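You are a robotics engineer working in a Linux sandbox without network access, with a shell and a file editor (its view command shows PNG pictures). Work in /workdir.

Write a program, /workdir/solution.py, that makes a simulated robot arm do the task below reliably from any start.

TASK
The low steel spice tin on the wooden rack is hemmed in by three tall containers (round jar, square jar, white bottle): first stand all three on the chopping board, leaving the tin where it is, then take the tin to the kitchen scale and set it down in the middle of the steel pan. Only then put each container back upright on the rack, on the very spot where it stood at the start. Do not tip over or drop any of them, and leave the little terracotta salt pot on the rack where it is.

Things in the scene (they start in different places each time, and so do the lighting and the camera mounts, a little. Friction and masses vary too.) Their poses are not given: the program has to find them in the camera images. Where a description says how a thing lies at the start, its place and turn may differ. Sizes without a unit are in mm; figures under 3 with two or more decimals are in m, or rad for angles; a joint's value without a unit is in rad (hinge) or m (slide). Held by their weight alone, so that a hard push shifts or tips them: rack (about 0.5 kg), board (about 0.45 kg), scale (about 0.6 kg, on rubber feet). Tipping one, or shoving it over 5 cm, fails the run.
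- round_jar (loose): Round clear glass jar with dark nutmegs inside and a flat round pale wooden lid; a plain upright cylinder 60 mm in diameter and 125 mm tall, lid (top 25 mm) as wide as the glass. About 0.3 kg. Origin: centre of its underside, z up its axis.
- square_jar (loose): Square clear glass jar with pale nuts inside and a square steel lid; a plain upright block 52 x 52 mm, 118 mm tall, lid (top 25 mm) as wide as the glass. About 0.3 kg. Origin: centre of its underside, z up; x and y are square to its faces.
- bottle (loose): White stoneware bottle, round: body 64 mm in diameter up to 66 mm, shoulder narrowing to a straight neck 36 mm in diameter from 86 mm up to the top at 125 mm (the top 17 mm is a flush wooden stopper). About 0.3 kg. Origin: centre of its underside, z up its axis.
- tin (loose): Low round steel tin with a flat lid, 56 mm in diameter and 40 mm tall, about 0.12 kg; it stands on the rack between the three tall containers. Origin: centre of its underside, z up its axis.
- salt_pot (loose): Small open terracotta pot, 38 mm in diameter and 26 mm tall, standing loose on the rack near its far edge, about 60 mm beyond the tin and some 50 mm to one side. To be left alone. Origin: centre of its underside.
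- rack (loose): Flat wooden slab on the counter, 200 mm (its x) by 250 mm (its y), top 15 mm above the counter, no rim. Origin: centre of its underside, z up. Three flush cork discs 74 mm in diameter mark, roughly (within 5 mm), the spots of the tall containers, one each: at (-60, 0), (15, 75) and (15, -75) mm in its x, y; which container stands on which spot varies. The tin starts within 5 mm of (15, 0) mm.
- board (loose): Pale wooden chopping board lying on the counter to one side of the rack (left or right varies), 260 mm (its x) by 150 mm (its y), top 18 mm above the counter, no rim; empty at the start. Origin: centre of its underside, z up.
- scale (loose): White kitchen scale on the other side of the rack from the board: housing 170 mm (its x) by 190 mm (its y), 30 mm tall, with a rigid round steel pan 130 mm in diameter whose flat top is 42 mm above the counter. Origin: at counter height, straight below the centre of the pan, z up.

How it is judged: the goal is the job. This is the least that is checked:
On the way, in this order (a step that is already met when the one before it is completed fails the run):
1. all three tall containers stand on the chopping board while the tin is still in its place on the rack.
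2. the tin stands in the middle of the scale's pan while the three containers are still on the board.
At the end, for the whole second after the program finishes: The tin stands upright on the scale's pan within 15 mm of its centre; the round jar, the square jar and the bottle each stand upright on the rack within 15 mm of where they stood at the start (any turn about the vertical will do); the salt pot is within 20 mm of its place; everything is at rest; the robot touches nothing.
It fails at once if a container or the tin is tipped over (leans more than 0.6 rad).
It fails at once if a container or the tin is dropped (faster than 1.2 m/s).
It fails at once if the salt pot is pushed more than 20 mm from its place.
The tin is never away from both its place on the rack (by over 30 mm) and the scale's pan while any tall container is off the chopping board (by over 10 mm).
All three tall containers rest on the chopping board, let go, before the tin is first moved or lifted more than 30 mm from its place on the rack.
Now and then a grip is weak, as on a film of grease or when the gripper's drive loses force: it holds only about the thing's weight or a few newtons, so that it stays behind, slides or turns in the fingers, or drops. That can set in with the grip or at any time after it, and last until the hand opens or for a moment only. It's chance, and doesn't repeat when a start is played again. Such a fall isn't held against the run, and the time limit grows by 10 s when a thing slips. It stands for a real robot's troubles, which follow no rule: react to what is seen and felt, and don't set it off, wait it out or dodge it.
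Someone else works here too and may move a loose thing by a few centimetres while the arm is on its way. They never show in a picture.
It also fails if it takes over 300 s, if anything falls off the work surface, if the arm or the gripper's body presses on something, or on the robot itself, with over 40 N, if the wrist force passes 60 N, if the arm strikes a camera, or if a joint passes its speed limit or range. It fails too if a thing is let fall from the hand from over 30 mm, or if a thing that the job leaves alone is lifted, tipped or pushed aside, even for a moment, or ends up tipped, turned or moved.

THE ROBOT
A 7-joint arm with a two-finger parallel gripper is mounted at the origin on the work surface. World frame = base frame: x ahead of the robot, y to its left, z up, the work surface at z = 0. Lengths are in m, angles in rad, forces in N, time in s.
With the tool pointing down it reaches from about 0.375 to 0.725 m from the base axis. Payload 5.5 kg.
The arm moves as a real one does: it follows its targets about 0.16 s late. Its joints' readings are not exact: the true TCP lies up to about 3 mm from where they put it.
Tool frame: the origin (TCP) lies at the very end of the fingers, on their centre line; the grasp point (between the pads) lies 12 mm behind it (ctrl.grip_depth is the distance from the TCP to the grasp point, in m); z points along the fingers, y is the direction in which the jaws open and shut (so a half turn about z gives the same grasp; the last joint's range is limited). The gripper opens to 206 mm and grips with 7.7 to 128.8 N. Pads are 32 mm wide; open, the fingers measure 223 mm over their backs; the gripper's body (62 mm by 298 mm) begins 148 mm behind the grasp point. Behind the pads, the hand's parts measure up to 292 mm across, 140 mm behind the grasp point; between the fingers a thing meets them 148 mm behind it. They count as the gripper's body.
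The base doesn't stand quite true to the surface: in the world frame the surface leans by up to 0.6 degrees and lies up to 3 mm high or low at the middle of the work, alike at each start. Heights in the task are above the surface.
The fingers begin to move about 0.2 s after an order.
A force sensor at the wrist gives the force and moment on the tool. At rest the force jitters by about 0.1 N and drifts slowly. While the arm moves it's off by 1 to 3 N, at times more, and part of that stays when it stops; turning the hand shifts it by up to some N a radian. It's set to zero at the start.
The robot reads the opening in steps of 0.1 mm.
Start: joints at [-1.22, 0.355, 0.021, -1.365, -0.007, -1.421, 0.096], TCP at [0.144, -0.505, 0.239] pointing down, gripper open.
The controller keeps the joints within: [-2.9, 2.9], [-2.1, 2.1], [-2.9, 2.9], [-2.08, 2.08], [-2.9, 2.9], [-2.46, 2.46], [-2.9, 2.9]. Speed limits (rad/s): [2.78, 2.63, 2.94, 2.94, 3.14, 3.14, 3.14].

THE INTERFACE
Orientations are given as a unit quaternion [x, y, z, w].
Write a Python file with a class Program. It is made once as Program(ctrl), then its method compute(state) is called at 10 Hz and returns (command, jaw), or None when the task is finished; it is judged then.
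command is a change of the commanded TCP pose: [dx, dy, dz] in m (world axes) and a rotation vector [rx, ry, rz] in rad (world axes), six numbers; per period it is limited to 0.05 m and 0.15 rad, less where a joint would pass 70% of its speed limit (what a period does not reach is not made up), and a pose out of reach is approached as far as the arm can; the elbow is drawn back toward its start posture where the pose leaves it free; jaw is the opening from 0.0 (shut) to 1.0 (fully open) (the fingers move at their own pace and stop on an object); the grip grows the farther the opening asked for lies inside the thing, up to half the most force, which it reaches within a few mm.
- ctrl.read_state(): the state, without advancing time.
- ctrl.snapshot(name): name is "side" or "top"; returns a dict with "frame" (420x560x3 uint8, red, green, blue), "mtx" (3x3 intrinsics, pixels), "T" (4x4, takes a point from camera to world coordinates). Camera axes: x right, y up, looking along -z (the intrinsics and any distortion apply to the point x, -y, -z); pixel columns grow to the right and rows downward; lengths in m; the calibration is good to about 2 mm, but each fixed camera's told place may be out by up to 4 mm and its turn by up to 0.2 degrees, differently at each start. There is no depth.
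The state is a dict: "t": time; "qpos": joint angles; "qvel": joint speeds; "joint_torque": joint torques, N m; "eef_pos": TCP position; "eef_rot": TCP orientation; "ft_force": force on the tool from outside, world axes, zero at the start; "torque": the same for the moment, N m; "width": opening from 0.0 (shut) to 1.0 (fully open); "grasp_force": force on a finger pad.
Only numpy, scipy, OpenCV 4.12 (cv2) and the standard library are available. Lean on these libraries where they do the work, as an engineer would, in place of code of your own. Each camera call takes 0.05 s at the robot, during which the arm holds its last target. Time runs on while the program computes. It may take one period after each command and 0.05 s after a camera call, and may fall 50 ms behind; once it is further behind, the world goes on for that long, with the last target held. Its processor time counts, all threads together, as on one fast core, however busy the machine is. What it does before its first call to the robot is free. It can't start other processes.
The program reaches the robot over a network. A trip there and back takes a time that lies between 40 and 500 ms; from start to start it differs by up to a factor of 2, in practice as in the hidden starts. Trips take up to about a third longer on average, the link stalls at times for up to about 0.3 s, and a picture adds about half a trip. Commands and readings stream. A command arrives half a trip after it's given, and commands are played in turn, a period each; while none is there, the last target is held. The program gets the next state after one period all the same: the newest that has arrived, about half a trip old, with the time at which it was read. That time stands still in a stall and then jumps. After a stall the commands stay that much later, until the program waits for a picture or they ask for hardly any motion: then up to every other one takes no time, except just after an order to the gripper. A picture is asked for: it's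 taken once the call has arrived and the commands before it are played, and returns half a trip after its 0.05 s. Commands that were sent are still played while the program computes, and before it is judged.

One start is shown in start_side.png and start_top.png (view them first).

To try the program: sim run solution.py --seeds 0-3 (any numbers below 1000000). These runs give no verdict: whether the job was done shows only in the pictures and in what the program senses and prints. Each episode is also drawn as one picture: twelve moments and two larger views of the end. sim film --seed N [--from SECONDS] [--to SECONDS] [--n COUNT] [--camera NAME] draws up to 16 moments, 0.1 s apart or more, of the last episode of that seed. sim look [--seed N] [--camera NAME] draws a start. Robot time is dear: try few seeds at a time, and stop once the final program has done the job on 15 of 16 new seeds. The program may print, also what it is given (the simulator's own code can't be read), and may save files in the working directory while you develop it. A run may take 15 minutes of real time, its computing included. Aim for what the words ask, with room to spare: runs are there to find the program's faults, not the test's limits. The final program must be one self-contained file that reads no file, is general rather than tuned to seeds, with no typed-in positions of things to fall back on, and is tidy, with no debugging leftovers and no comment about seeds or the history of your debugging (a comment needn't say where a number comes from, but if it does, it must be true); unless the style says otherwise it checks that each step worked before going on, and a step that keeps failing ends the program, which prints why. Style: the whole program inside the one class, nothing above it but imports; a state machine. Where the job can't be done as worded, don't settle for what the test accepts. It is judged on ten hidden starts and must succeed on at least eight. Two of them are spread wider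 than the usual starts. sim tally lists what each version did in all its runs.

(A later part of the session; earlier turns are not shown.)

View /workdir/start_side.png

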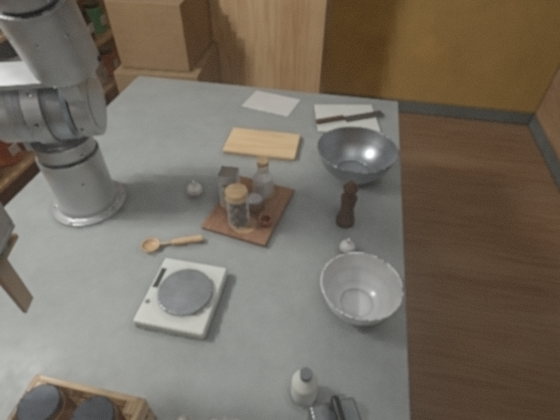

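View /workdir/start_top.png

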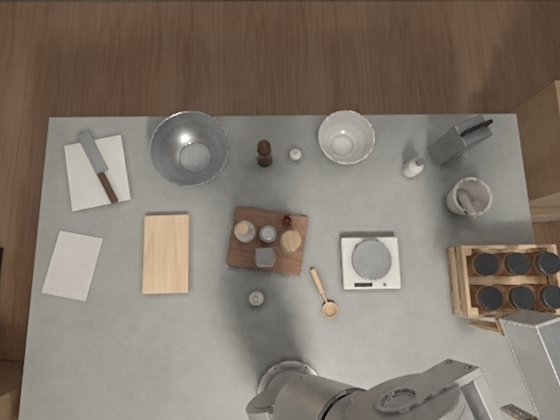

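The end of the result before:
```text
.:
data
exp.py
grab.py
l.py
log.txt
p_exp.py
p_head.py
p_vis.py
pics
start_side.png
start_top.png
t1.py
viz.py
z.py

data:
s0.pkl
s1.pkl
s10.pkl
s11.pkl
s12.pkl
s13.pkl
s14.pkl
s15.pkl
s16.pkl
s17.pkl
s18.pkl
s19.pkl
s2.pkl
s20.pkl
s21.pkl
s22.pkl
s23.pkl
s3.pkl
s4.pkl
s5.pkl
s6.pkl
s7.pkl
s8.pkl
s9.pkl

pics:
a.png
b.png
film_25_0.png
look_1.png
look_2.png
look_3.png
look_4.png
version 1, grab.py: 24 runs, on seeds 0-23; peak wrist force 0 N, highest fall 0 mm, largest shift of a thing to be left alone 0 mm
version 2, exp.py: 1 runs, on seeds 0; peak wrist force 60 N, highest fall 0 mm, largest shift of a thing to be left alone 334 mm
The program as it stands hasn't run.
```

```bash
cd /workdir; python3 - <<'E'
t=open('p_exp.py').read()
t=t.replace("if r is None:\n","if r is None or s.tag=='touch' and len(s.log)%4==0:\n")
t=t.replace("s.tag='lower';","s.tag='lower'; s.jaw=.059/.206;").replace("b[1],.098,w","b[1],.093,w").replace(".0003,0])",".0002,0])").replace("f0+3","f0+1.5")
t=t.replace("(61,60,59,58,57,56,54,50)","(61,60,59.5,59,58,57,56,52)")
open('p_exp.py','w').write(t)
E
cat p_head.py p_vis.py p_exp.py > exp.py; sim run exp.py --seeds 0; sed -i 's/i<370/i<400/' l.py; python3 l.py
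```

```text
seed 0: ran (64.53 s, 1.32 s of it while the program computed)
  peaks (forces smoothed over 0.04 s; joint_speed as a share of its limit): {'wrist_N': 52.25, 'joint_speed': 0.24}
  printed:
    [ 0.4365643  -0.01781697  0.015       0.        ]
seed 0 drawn, picture: /workdir/pics/film_26_0.png
1 run
0 go 0.00 [ 144.2 -503.3  238.1] [-0.8 -1.3 -0. ] [0. 0. 0.] [-0.3 -0.2 -0.4] 100.0 206.0 0.0
3 go 3.20 [ 156.1 -483.6  238.2] [-12.7 -21.1  -0.1] [ 0.1 -0.  -0. ] [0.1 1.1 0.4] 100.0 206.0 0.0
6 go 3.45 [ 181.1 -442.1  238.4] [-37.6 -62.5  -0.2] [ 0.1  0.  -0.1] [-0.2 -0.1  1.1] 100.0 206.0 0.0
9 go 3.72 [ 216.7 -382.9  238.6] [ -72.9 -119.7   -0.2] [-0.9 -1.  -0.2] [-10.    6.1  -1.1] 100.0 193.8 0.0
12 go 4.01 [ 259.5 -311.8  238.9] [-103.  -168.5   -0.3] [-0.9  0.6 -0.3] [-4.6  6.9  0.4] 100.0 121.0 0.0
15 go 4.41 [ 305.3 -235.8  239.2] [-110.3 -183.1   -0.2] [-2.   1.2  0.2] [-4.6  5.9  0.6] 100.0 100.0 0.0
18 go 4.61 [ 349.6 -162.2  239.4] [-129.4 -214.8   -0.3] [0.1 0.4 0. ] [-2.6  5.9 -0. ] 100.0 100.0 0.0
21 go 4.97 [388.1 -98.4 239.7] [-116.8 -193.3   -0.1] [ 0.3 -0.1  0.7] [ 1.5  2.5 -0.7] 100.0 100.0 0.0
24 go 5.31 [416.9 -50.4 239.9] [-114.  -191.2    0.1] [-0.6 -3.6 -1.7] [-20.1  11.2  -0.6] 100.0 100.0 0.0
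27 go 5.51 [433.4 -23.1 240. ] [-100.9 -169.3   -0.2] [-1.4 -1.4  0.8] [2.7 2.1 0.3] 100.0 100.0 0.0
30 go 5.87 [436.6 -17.8 238.3] [-57.3 -92.5   2.3] [-0.2 -1.5  0.1] [3.6 3.5 0.7] 100.0 100.0 0.0
33 go 6.16 [436.6 -17.8 215.8] [-24.7 -41.7  25.1] [-1.5  0.5  0.5] [4.4 3.2 1.2] 100.0 100.0 0.0
36 go 6.50 [436.6 -17.8 184.4] [-3.4 -5.9 56.3] [-1.7  0.2 -0.5] [ 6.8 -0.2  1.3] 100.0 100.0 0.0
39 go 6.70 [436.6 -17.8 170. ] [ 0. -0. 70.] [0.  0.4 0.3] [4.  0.7 0.1] 100.0 100.0 0.0
42 go 7.02 [436.6 -17.8 170. ] [ 1.9 -0.6 57.2] [-0.7 -0.3  0.9] [-0.4  1.5  1. ] 100.0 100.0 0.0
45 go 7.37 [436.6 -17.8 170. ] [-0.7 -0.4 19.7] [-0.3  0.1 -0.1] [-0.   3.3  0.5] 100.0 100.0 0.0
48 go 7.67 [436.6 -17.8 170. ] [-0.5 -1.   1.8] [-1.   0.2 -1.1] [ 1.6  3.6 -0.3] 100.0 100.0 0.0
51 go 7.87 [436.6 -17.8 170. ] [-1.2 -2.2  0.1] [-0.4  0.1  0.3] [ 1.4  0.8 -0.4] 100.0 100.0 0.0
54 go 8.20 [436.6 -17.8 170. ] [-0.1 -0.9  0.4] [-0.8  0.1  0.2] [ 0.8  1.8 -0.4] 100.0 100.0 0.0
57 down 10.49 [436.6 -17.8 161.9] [ 0.1 -0.6  8.5] [-0.7 -0.3  0.1] [-0.1  2.9  1. ] 100.0 100.0 0.0
60 down 10.76 [436.6 -17.8 140.6] [ 0.1 -0.6 29.8] [-0.7 -0.3  0.2] [-1.1  3.2  0.4] 100.0 100.0 0.0
63 down 11.08 [436.6 -17.8 114.4] [-0.7 -0.7 55.3] [-0.7 -0.5 -0.3] [-0.9  2.6 -0.1] 100.0 100.0 0.0
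66 down 11.39 [436.6 -17.8  93.1] [ 1.2 -0.3 64.3] [-0.9 -0.2  0.1] [0.8 4.6 0.3] 100.0 100.0 0.0
69 down 11.60 [436.6 -17.8  85. ] [-0.3 -0.4 55.7] [-1.3 -0.1  0.2] [-0.5  5.1  1.6] 100.0 100.0 0.0
72 down 12.01 [436.6 -17.8  85. ] [ 0.7 -0.3 25.6] [-0.8 -0.8 -0.8] [-1.7  2.3  0.1] 100.0 100.0 0.0
75 down 12.28 [436.6 -17.8  85. ] [-0.5 -0.4  7.6] [-1.4  0.9 -0.6] [0.9 5.1 1.4] 100.0 100.0 0.0
78 down 12.61 [436.6 -17.8  85. ] [ 0.  -0.4  0.7] [-0.6  0.2 -0.1] [-0.6  3.  -0.5] 100.0 100.0 0.0
81 close 14.80 [436.6 -17.8  85. ] [ 0.3 -0.4  0.4] [-1.  -0.4 -0.1] [-1.6  5.1  1.8] 66.0 100.0 0.0
84 close 14.98 [436.6 -17.8  85. ] [ 0.4 -0.4  0.4] [-1.1 -0.3 -0.1] [-1.3  5.6  1. ] 66.0 100.0 0.0
87 close 15.41 [436.6 -17.8  85. ] [ 0.5 -0.6  0.5] [-1.1 -0.6  0.2] [-2.7  7.   1.4] 66.0 100.0 0.0
90 close 15.70 [436.6 -17.8  85. ] [ 0.6 -0.4  0.4] [-0.9 -0.2 -0.2] [ 0.3  5.4 -0.5] 66.0 66.5 0.0
93 close 15.96 [436.6 -17.8  85. ] [ 0.2 -0.4  0.4] [-0.9  0.  -0.3] [-0.3  5.   0.8] 66.0 66.0 0.0
96 close 16.25 [436.6 -17.8  85. ] [ 0.1 -0.4  0.4] [-0.8 -0.  -0.2] [0.3 5.3 0.7] 61.0 66.0 0.0
99 close 16.49 [436.6 -17.8  85. ] [ 0.1 -0.4  0.4] [-0.9  0.  -0.2] [-0.1  4.4  0.3] 61.0 66.0 0.0
102 close 16.91 [436.6 -17.8  85. ] [ 0.1 -0.4  0.4] [-0.8  0.1 -0.2] [-0.4  5.3  0.2] 61.0 66.0 0.0
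105 close 17.18 [436.6 -17.8  85. ] [-0.  -0.5  0.4] [-1.2 -0.7 -0.1] [-22.2  10.    0.5] 60.0 61.2 0.4
108 close 17.49 [436.6 -17.8  85. ] [ 0.  -0.5  0.4] [-1.2 -0.9 -0.2] [-23.4  13.5   1.7] 60.0 61.0 0.4
111 close 17.78 [436.6 -17.8  85. ] [ 0.1 -0.4  0.4] [-1.3 -1.  -0.2] [-24.4  14.8   1.1] 59.5 61.0 0.4
114 close 18.10 [436.6 -17.8  85. ] [ 0.1 -0.4  0.4] [-1.6 -0.9  0.4] [-20.4  24.   -0.9] 59.5 60.0 2.2
117 close 18.38 [436.6 -17.8  85. ] [ 0.1 -0.4  0.4] [-1.7 -0.5  0.7] [-13.7  28.4   1.1] 59.5 60.0 2.2
120 close 18.67 [436.6 -17.8  85. ] [ 0.1 -0.4  0.4] [-0.9 -0.7 -0.6] [-13.9   0.4   0. ] 59.0 59.9 11.1
123 close 18.99 [436.6 -17.8  85. ] [ 0.2 -0.4  0.4] [-1.1 -0.5 -0.2] [-4.5 10.3  0.8] 59.0 59.8 14.5
126 close 19.31 [436.6 -17.8  85. ] [ 0.1 -0.4  0.4] [-0.5 -0.4 -1.3] [-3.  -8.9 -0.7] 59.0 59.8 14.5
129 close 19.52 [436.6 -17.8  85. ] [ 0.  -0.4  0.4] [-0.4 -0.3 -1.1] [ 5.2 -9.1  0.5] 58.0 59.7 27.4
132 close 19.89 [436.6 -17.8  85. ] [ 0.1 -0.4  0.4] [-0.9  0.1 -0.3] [11.6  5.6 -1.3] 58.0 59.7 28.7
135 close 20.17 [436.6 -17.8  85. ] [ 0.1 -0.4  0.4] [-1.6  0.3  0.5] [17.9 25.7  0.3] 57.0 59.7 28.7
138 close 20.49 [436.6 -17.8  85. ] [ 0.  -0.4  0.4] [-0.7  0.1 -0.9] [17.8 -6.5 -0.5] 57.0 59.4 59.5
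141 close 20.81 [436.6 -17.8  85. ] [ 0.  -0.4  0.4] [-0.8  0.3 -0.5] [22.6 -0.4  0.8] 57.0 59.4 59.5
144 close 21.11 [436.6 -17.8  85. ] [ 0.1 -0.4  0.4] [-1.1  0.3  0.1] [26.8  9.4  2. ] 56.0 59.4 64.4
147 close 21.35 [436.6 -17.8  85. ] [ 0.1 -0.4  0.4] [-1.4  0.4  0.4] [29.4 17.5  1.7] 56.0 59.4 64.4
150 close 21.68 [436.6 -17.8  85. ] [ 0.1 -0.4  0.4] [-1.4  0.6  0.6] [30.6 23.1  1.5] 56.0 59.4 64.4
153 close 22.00 [436.6 -17.8  85. ] [ 0.  -0.4  0.4] [-0.6  0.3 -0.8] [ 21.  -10.4  -0.6] 52.0 59.4 64.4
156 close 22.15 [436.6 -17.8  85. ] [ 0.1 -0.4  0.4] [-1.2  0.6  0.1] [28.3 10.8  1.8] 52.0 59.4 64.4
159 lift 22.58 [436.6 -17.8  86.1] [ 0.1 -0.4 -0.7] [-0.9  0.6 -0.1] [27.7  5.9  2.8] 52.0 59.4 64.4
162 lift 22.87 [436.6 -17.8 100.5] [  0.1  -0.4 -15.1] [-0.8  0.6 -0.1] [25.2  6.6  2.3] 52.0 59.4 64.4
165 lift 23.19 [436.6 -17.8 120.7] [  0.1  -0.4 -35.3] [-1.1  0.4  0.2] [24.9 13.   1.2] 52.0 59.4 64.4
168 lift 23.48 [436.6 -17.8 130. ] [ -1.4  -0.4 -43.8] [-0.7  0.2 -3.7] [0.  1.7 0. ] 52.0 59.4 64.4
171 lift 23.64 [436.6 -17.8 130. ] [ -1.9   0.1 -38.6] [-1.4  0.1 -5. ] [-1.8  3.9 -0.5] 52.0 59.4 64.4
174 lift 24.06 [436.6 -17.8 130. ] [ 0.8 -0.  -9.6] [-0.8  0.2 -4.4] [-1.5 -0.  -0.2] 52.0 59.4 64.4
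177 lift 24.35 [436.6 -17.8 130. ] [ 0.3 -0.7 -0.3] [-0.6 -0.4 -2.9] [-1.4  2.7  0.4] 52.0 59.4 64.4
180 lift 24.67 [436.6 -17.8 130. ] [-0.4 -1.   0.2] [-1.   0.1 -3.4] [-0.4  4.2  0.6] 52.0 59.4 64.4
183 lift 24.97 [436.6 -17.8 130. ] [-0.2 -0.7  0.4] [-1.2  0.  -3.4] [-0.1  3.1  0.5] 52.0 59.4 64.4
186 carry 27.08 [422.8 -21.9 130. ] [13.9  3.6  0.4] [-0.9 -0.2 -3.4] [-0.3  3.7  0.5] 52.0 59.4 64.4
189 carry 27.44 [393.  -30.9 130. ] [43.7 12.6  0.4] [-0.9 -0.  -3.3] [-0.1  3.7  0.7] 52.0 59.4 64.4
192 carry 27.72 [371.6 -37.3 130. ] [65.5 19.1  1.3] [-0.9  0.1 -3.7] [-1.7  4.4  0.8] 52.0 59.4 64.4
195 carry 28.01 [370.4 -41.2 130. ] [53.2 20.5  0.4] [ 0.2  1.  -4. ] [ 9.8 -4.4  0.2] 52.0 59.4 64.4
198 carry 28.32 [372.6 -58.8 130. ] [21.6 27.5  0.6] [-1.3  0.4 -3.3] [-1.3  4.5 -0.1] 52.0 59.4 64.4
201 carry 28.42 [376.4 -89.7 130. ] [ 8.8 56.5  0.6] [-2.3 -0.2 -2.8] [1.7 7.8 1.4] 52.0 59.4 64.4
204 carry 28.87 [ 381.4 -130.9  130. ] [-10.6  92.3   0.6] [-1.1  1.  -3.7] [10.8  2.9  1.5] 52.0 59.4 64.4
207 carry 29.25 [ 387.2 -178.3  130. ] [-14.2 120.2   1.1] [-1.1 -0.3 -3.6] [-0.6  3.9 -0.1] 52.0 59.4 64.4
210 carry 29.56 [ 393.3 -227.3  130. ] [-15.5 138.9   0.4] [-0.9  0.8 -4.6] [5.5 7.  1.2] 52.0 59.4 64.4
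213 carry 29.77 [ 398.9 -273.1  130. ] [-17.8 157.6   0.5] [-1.4  1.3 -3. ] [4.8 4.1 0.5] 52.0 59.4 64.4
216 carry 30.12 [ 403.6 -311.2  130. ] [-16.  140.8   0.5] [-1.6  0.2 -2.2] [3.6 3.8 1.1] 52.0 59.4 64.4
219 carry 30.44 [ 406.8 -337.9  130. ] [-15.7 112.6   1. ] [-0.2 -1.5 -4.3] [-4.2  7.8  1.1] 52.0 59.4 64.4
222 carry 30.75 [ 408.4 -350.6  130. ] [-11.9  77.6   0.9] [-2.6  0.8 -3.7] [-0.6  4.2  1.2] 52.0 59.4 64.4
225 carry 31.02 [ 408.5 -351.5  130. ] [-6.8 44.7  0.6] [-0.9 -0.2 -4.4] [-4.6  5.7 -0.8] 52.0 59.4 64.4
228 carry 31.34 [ 408.5 -351.5  130. ] [-1.7 16.8  0.4] [-1.2 -0.6 -3.1] [-5.4  2.8  0.4] 52.0 59.4 64.4
231 carry 31.61 [ 408.5 -351.5  130. ] [-0.2  3.1  0.4] [-1.  -0.5 -3.3] [-6.6  2.4  0.9] 52.0 59.4 64.4
234 carry 31.82 [ 408.5 -351.5  130. ] [0.  0.2 0.3] [-0.6  0.  -3.3] [-1.3  4.9  0.5] 52.0 59.4 64.4
237 carry 32.25 [ 408.5 -351.5  130. ] [ 0.9 -0.9 -0.6] [-0.5 -0.1 -3.8] [-0.4 -0.2  1. ] 52.0 59.4 64.4
240 lower 32.50 [ 408.5 -351.5  126.5] [-0.2 -0.2  3.7] [-0.9  0.5 -3.5] [0.5 4.7 0.4] 59.0 59.4 64.4
243 lower 32.86 [ 408.5 -351.5  111.5] [-0.5  0.1 18.9] [-1.  -0.1 -3.5] [-0.4  4.   1. ] 59.0 59.4 64.4
246 lower 33.01 [ 408.5 -351.5   96.5] [-0.7  0.2 33.8] [-1.2 -0.2 -3.5] [-0.4  2.8  1.3] 59.0 59.4 64.4
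249 lower 33.41 [ 408.5 -351.5   93. ] [ 0.3 -0.5 36. ] [-0.7 -0.1 -3.2] [ 1.2  3.3 -0. ] 59.0 59.6 30.6
252 lower 33.73 [ 408.5 -351.5   93. ] [ 0.8 -0.9 24.6] [-1.5  0.3 -3.5] [1.5 3.7 0.6] 59.0 59.7 28.7
255 lower 34.05 [ 408.5 -351.5   93. ] [-0.3 -0.1  5.4] [-0.5 -0.1 -3.8] [-0.3  3.1  0.8] 59.0 59.7 28.7
258 lower 34.33 [ 408.5 -351.5   93. ] [ 0.1 -0.4  0.7] [-0.7 -0.  -3.8] [-0.5  1.6  0.6] 59.0 59.7 28.7
260 touch 34.47 [ 408.5 -351.5   92.6] [ 0.2 -0.5  0.9] [-0.5 -0.2 -3.6] [-0.8  1.9  0.9] 59.0 59.7 28.7
261 touch 34.57 [ 408.5 -351.5   92.4] [ 0.1 -0.4  0.8] [-1.  -0.1 -3.2] [-0.4  2.2 -0.1] 59.0 59.7 28.7
262 touch 34.64 [ 408.5 -351.5   92.2] [ 0.  -0.3  0.8] [-0.7 -0.  -3.3] [1.4 1.4 1.3] 59.0 59.7 28.7
264 touch 34.82 [ 408.5 -351.5   91.8] [-0.2 -0.2  0.9] [-0.7  0.1 -3.1] [-0.6  1.8  0.9] 59.0 59.7 28.7
266 touch 35.11 [ 408.5 -351.5   91.4] [-0.3 -0.1  0.8] [-0.3 -0.  -3.5] [-0.4  0.3  1.7] 59.0 59.7 28.7
267 touch 35.21 [ 408.5 -351.5   91.2] [-0.4 -0.1  0.9] [-0.7  0.  -3.4] [-0.1  1.5  0.3] 59.0 59.7 28.7
268 touch 35.27 [ 408.5 -351.5   91. ] [-0.4 -0.   0.9] [-0.8 -0.1 -3.7] [-0.9  1.6  0.8] 59.0 59.7 28.7
270 touch 35.47 [ 408.5 -351.5   90.6] [-0.1 -0.3  1.9] [-1.  -0.5 -3.5] [-0.2  1.5  0. ] 59.0 59.7 28.7
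272 touch 35.71 [ 408.5 -351.5   90.2] [ 0.  -0.4  2.3] [-0.8 -0.3 -3.7] [-1.3  3.   0.4] 59.0 59.7 28.7
273 touch 35.81 [ 408.5 -351.5   90. ] [ 0.1 -0.4  2.3] [-0.7 -0.1 -3.6] [-0.8  3.   1. ] 59.0 59.7 28.7
274 touch 35.95 [ 408.5 -351.5   89.8] [ 0.1 -0.4  2.3] [-0.9 -0.2 -3.3] [-0.6  3.   0.3] 59.0 59.7 28.7
276 touch 36.15 [ 408.5 -351.5   89.4] [ 0.1 -0.4  2.3] [-1.  -0.3 -3.2] [-0.3  1.7  1.1] 59.0 59.7 28.7
278 touch 36.33 [ 408.5 -351.5   89. ] [ 0.1 -0.5  2.3] [-0.7 -0.3 -3.4] [-0.9  1.9  0.2] 59.0 59.7 28.7
279 touch 36.34 [ 408.5 -351.5   88.8] [ 0.1 -0.4  2.5] [-0.8 -0.3 -3.3] [-1.2  2.5  1. ] 59.0 59.7 28.7
280 touch 36.44 [ 408.5 -351.5   88.6] [ 0.1 -0.4  2.4] [-1.  -0.2 -3.5] [0.2 3.  0.5] 59.0 59.7 28.7
282 touch 36.73 [ 408.5 -351.5   88.2] [ 0.2 -0.5  2.3] [-1.  -0.1 -3.5] [-0.5  2.9  0.2] 59.0 59.7 28.7
284 touch 36.96 [ 408.5 -351.5   87.8] [ 0.2 -0.5  2.3] [-0.8  0.1 -3.2] [0.4 3.  0.8] 59.0 59.7 28.7
285 touch 36.98 [ 408.5 -351.5   87.6] [ 0.2 -0.5  2.5] [-0.8  0.1 -3.2] [1.1 3.1 0.4] 59.0 59.7 28.7
286 touch 37.08 [ 408.5 -351.5   87.4] [ 0.2 -0.5  2.6] [-0.9 -0.1 -3.4] [0.4 4.2 1.3] 59.0 59.7 28.7
288 touch 37.33 [ 408.5 -351.5   87. ] [ 0.3 -0.5  2.6] [-0.8 -0.2 -3.3] [-1.3  3.6  0.9] 59.0 59.7 28.7
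290 touch 37.53 [ 408.5 -351.5   86.6] [ 0.3 -0.6  2.8] [-0.7 -0.4 -3.4] [-0.1  3.2  0.1] 59.0 59.7 28.7
291 touch 37.65 [ 408.5 -351.5   86.4] [ 0.3 -0.6  2.9] [-0.8 -0.4 -3.2] [-1.   3.1 -0.5] 59.0 59.7 28.7
292 touch 37.75 [ 408.5 -351.5   86.2] [ 0.4 -0.6  3. ] [-0.7 -0.5 -3.2] [-2.2  2.8 -0.4] 59.0 59.7 28.7
294 touch 37.89 [ 408.5 -351.5   85.8] [ 0.4 -0.6  3.2] [-0.8 -0.4 -3.1] [-1.6  3.3  0.7] 59.0 59.7 28.7
296 touch 38.16 [ 408.5 -351.5   85.4] [ 0.4 -0.6  3. ] [-0.9 -0.4 -3.2] [-1.5  3.1  1. ] 59.0 59.7 28.7
297 touch 38.22 [ 408.5 -351.5   85.2] [ 0.3 -0.6  2.8] [-0.7 -0.6 -3.1] [-1.   2.7 -1. ] 59.0 59.7 28.7
298 touch 38.31 [ 408.5 -351.5   85.2] [ 0.2 -0.5  2.4] [-1.7  1.9 10. ] [75.5 35.9 -1.8] 59.0 59.7 28.5
300 touch 38.55 [ 408.5 -351.5   85.2] [ 0.2 -0.6  2.3] [-2.2  4.5 18.6] [153.5  53.6   0.8] 59.0 59.7 28.6
302 touch 38.75 [ 408.5 -351.5   85.2] [ 0.3 -0.6  2.3] [-3.   4.6 20.6] [153.8  80.7  -1.1] 59.0 59.7 28.7
303 touch 38.81 [ 408.5 -351.5   85.2] [ 0.2 -0.6  2.3] [-3.3  4.9 22.5] [163.2  85.3  -1.2] 59.0 59.7 28.6
304 touch 38.93 [ 408.5 -351.5   85.2] [ 0.3 -0.7  2.3] [-4.4  7.3 32.8] [239.1 122.2  -1.4] 59.0 59.7 28.6
306 touch 39.07 [ 408.5 -351.5   85.2] [ 0.3 -0.7  2.3] [-4.4  6.9 33.1] [222.5 120.2  -0.7] 59.0 59.7 28.7
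308 touch 39.27 [ 408.5 -351.5   85.2] [ 0.5 -1.   2.2] [-4.8  6.7 32.8] [219.3 129.8  -0.1] 59.0 59.7 28.7
309 touch 39.38 [ 408.5 -351.5   85.2] [ 0.5 -1.1  2.2] [-5.2  6.9 34.4] [225.4 144.    3.2] 59.0 59.7 28.7
310 touch 39.53 [ 408.5 -351.5   85.2] [ 0.5 -1.1  2.2] [-5.7  8.4 39.2] [270.2 156.5   1.6] 59.0 59.7 28.7
312 touch 39.76 [ 408.5 -351.5   85.2] [ 0.6 -1.1  2.2] [-6.1  9.4 44.2] [304.8 168.3  -0.4] 59.0 59.7 28.7
315 open 40.06 [ 408.5 -351.5   85.2] [ 0.6 -1.1  2.2] [-5.6  8.3 44.2] [272.1 157.   -0.5] 100.0 59.7 28.7
318 open 40.32 [ 408.5 -351.5   85.2] [ 0.6 -1.1  2.2] [-6.5  9.3 48.1] [302.5 178.9  -0.1] 100.0 59.7 28.7
321 open 40.64 [ 408.5 -351.5   85.2] [ 0.7 -1.2  2. ] [-0.6  1.4 -0.3] [21.8 12.6  0.3] 100.0 60.6 0.0
324 open 40.93 [ 408.5 -351.5   85.2] [ 0.  -0.5  0.4] [-1.   0.3  0.1] [0.5 4.1 1.1] 100.0 99.5 0.0
327 open 41.25 [ 408.5 -351.5   85.2] [ 0.1 -0.5  0.4] [-0.9  0.3 -0.1] [1.4 5.2 1.4] 100.0 100.0 0.0
330 open 41.54 [ 408.5 -351.5  104.7] [  0.2  -0.4 -19.2] [-0.9  0.3  0. ] [1.1 2.8 0.1] 100.0 100.0 0.0
333 open 41.86 [ 408.5 -351.5  147.2] [  0.2  -0.4 -61.7] [-1.1  0.3 -0. ] [0.3 4.7 1.6] 100.0 100.0 0.0
336 open 42.16 [ 408.5 -351.5  177.7] [ -1.6   0.6 -91.8] [-0.6 -0.4 -1.2] [-0.3  4.8  1. ] 100.0 100.0 0.0
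339 open 42.42 [ 408.5 -351.5  180. ] [ -0.5  -0.  -67.4] [-0.8 -0.2 -0.5] [-1.6  1.3  0.4] 100.0 100.0 0.0
342 open 42.76 [ 408.5 -351.5  180. ] [  1.7  -1.6 -20.7] [-0.1 -0.4  0.2] [-4.7 -1.6  0.1] 100.0 100.0 0.0
345 open 44.75 [ 405.3 -332.3  181.1] [  3.4 -19.6  -0.5] [-1.3  0.1 -0.1] [-1.4  4.5 -0.1] 100.0 100.0 0.0
348 open 45.08 [ 396.4 -279.1  184.1] [ 12.3 -73.   -3.5] [-1.1 -0.   0. ] [-0.3  5.8  1.1] 100.0 100.0 0.0
351 open 45.35 [ 383.8 -203.2  188.4] [  24.4 -148.    -6. ] [-0.3 -1.8  0.2] [-16.6  -0.    0.6] 100.0 100.0 0.0
354 open 45.61 [ 370.2 -121.4  193.1] [  32.7 -202.2  -11.2] [-1.7  0.3 -1.3] [16.2  7.2  0.5] 100.0 100.0 0.0
357 open 45.94 [358.6 -51.5 197.1] [  38.6 -230.9  -12.5] [-0.6 -1.1 -1.7] [-9.3  4.2  0.3] 100.0 100.0 0.0
360 open 46.23 [351.4  -8.6 199.5] [  31.9 -202.1  -10.5] [-1.  -1.3  1.2] [-5.8  6.2  1. ] 100.0 100.0 0.0
363 open 46.58 [350.   0. 200.] [  18.6 -117.2   -5.9] [-0.9  0.6  0.9] [4.1 5.7 1.1] 100.0 100.0 0.0
366 open 46.85 [350.   0. 200.] [ 10.6 -54.8  -2.2] [-0.4  2.1 -0.5] [10.7  6.6  0.2] 100.0 100.0 0.0
369 open 49.08 [351.9   8.3 200. ] [-1.9 -8.9  0.4] [-0.5 -0.4  0.2] [-1.4  4.   0.3] 100.0 100.0 0.0
372 open 49.33 [361.3  49.5 200. ] [-11.4 -50.1   0.3] [-0.8 -0.1  0.1] [-0.7  4.   0.1] 100.0 100.0 0.0
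375 open 49.66 [376.6 116.8 200. ] [ -26.7 -116.8    0.3] [-0.9 -0.4  0.1] [-5.4  4.9  1.3] 100.0 100.0 0.0
378 open 49.96 [394.5 195.4 200. ] [ -40.8 -179.3    0.4] [-1.7 -1.2 -0.8] [-16.5   8.4   0.6] 100.0 100.0 0.0
381 open 50.28 [411.1 268.3 200. ] [ -44.7 -195.     0.3] [-0.1 -1.2 -0.7] [-9.7  4.9  0.3] 100.0 100.0 0.0
384 open 50.58 [422.8 319.6 200. ] [ -41.9 -179.9    0.3] [-0.4 -1.3  0.1] [-10.3   5.1   1.1] 100.0 100.0 0.0
387 open 50.82 [427. 338. 200.] [ -33.4 -144.6    0.4] [-2.3  0.8  1.9] [-8.6  4.7 -0. ] 100.0 100.0 0.0
390 open 51.19 [427. 338. 200.] [-15.4 -61.5   0. ] [-0.1 -1.4 -0.3] [-3.5  4.1  0.8] 100.0 100.0 0.0
393 open 51.49 [425.6 338.4 200. ] [ -3.7 -16.2   0.1] [-0.3  1.4 -0.6] [7.7 3.1 0.8] 100.0 100.0 0.0
396 open 53.68 [405.3 343.9 200. ] [22.  -6.4  0.6] [-1.1 -0.9 -0.1] [-4.1  5.8  0.5] 100.0 100.0 0.0
399 open 53.92 [365.  354.9 200. ] [ 62.3 -17.4   0.6] [-1.  -0.9 -0.1] [-5.1  5.1  1.5] 100.0 100.0 0.0
```

View /workdir/pics/a.png

```bash
cd /workdir; python3 - <<'E'
from viz import *
np.set_printoptions(precision=3,suppress=True,linewidth=200)
log,shots=pickle.load(open('data/exp.pkl','rb'))
for s,st in shots: print(st['t'],st['eef_pos'],st['qpos'])
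for i in range(1,len(log)):
    if log[i][0]['t']-log[i-1][0]['t']>.5: print([round(l[0]['t'],2) for l in log[i-2:i+3]])
E
```

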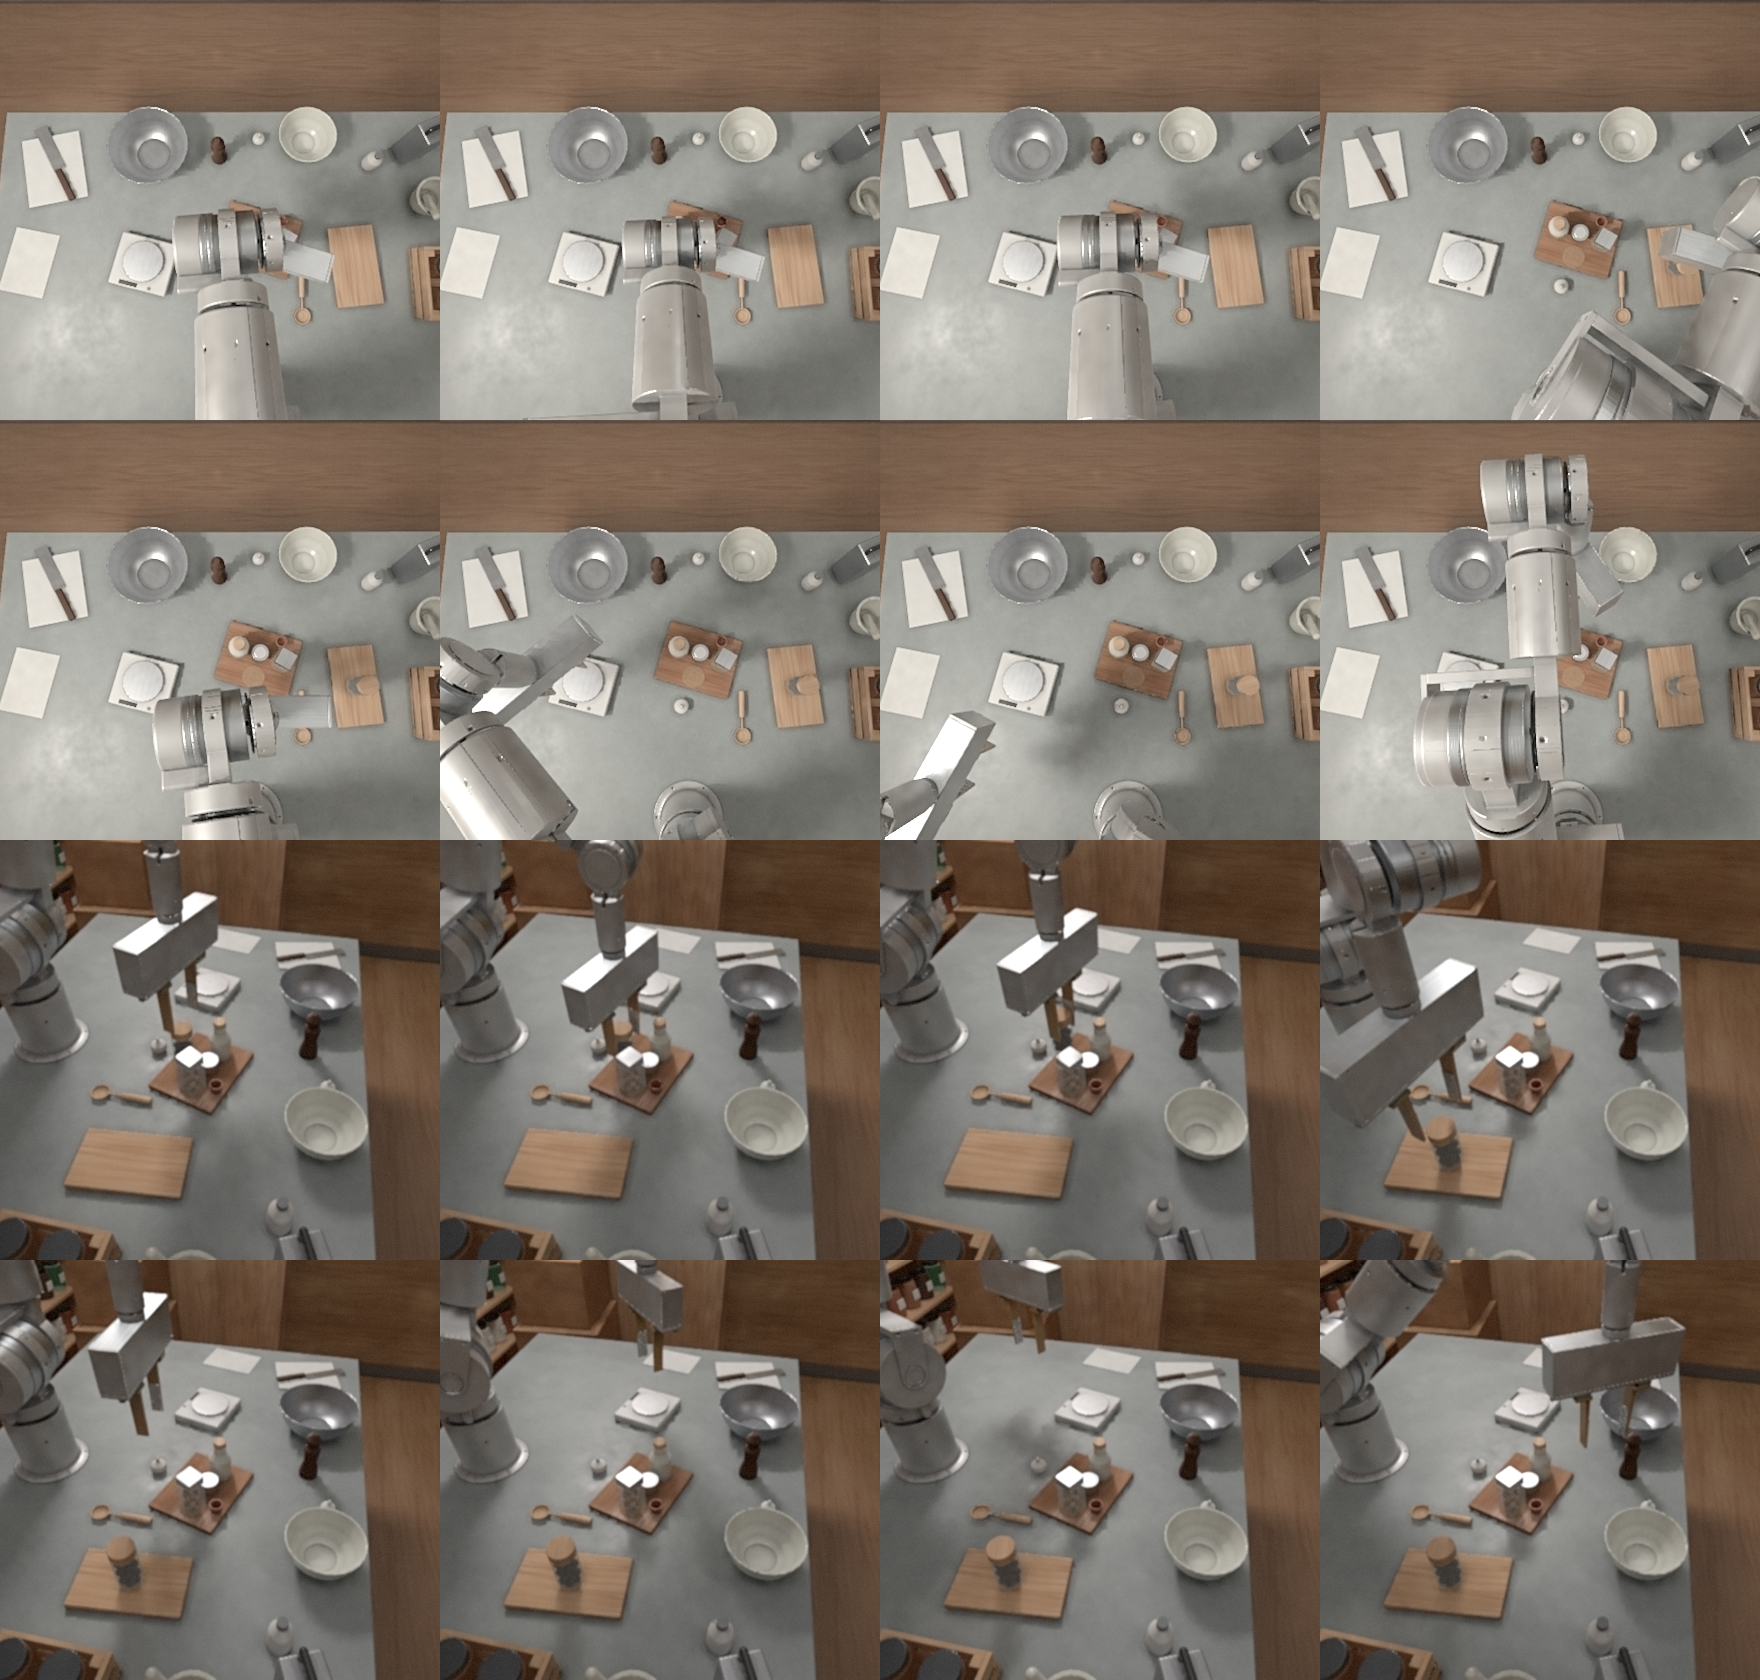

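```text
10.275 [ 0.437 -0.018  0.17 ] [ 0.023  0.202  0.051 -1.766 -0.011 -1.173  0.378]
14.7 [ 0.437 -0.018  0.085] [ 0.109  0.322 -0.055 -1.876  0.022 -0.943  0.345]
26.9167 [ 0.437 -0.018  0.13 ] [ 0.156  0.283 -0.114 -1.793  0.036 -1.068  0.331]
44.55 [ 0.409 -0.352  0.181] [-0.625  0.418  0.001 -1.435 -0.001 -1.288 -0.322]
48.925 [ 0.35  -0.001  0.201] [ 0.079 -0.007  0.053 -1.916  0.    -1.231  0.132]
53.3333 [0.427 0.338 0.201] [ 0.587  0.365  0.241 -1.449 -0.088 -1.338  0.134]
57.6917 [0.2   0.4   0.201] [ 1.097  0.18   0.137 -1.704 -0.026 -1.258  0.14 ]
62.9833 [ 0.699 -0.     0.2  ] [ 0.069  0.818 -0.01  -0.69   0.007 -1.634  1.063]
[]
[8.2, 8.3, 10.39, 10.49, 10.62]
[12.71, 12.81, 14.8, 14.9, 14.91]
[24.97, 25.11, 26.92, 27.08, 27.15]
[42.76, 42.83, 44.65, 44.75, 44.85]
[46.95, 47.05, 49.08, 49.13, 49.23]
[51.38, 51.49, 53.43, 53.53, 53.68]
[55.62, 55.8, 57.77, 57.87, 57.99]
```

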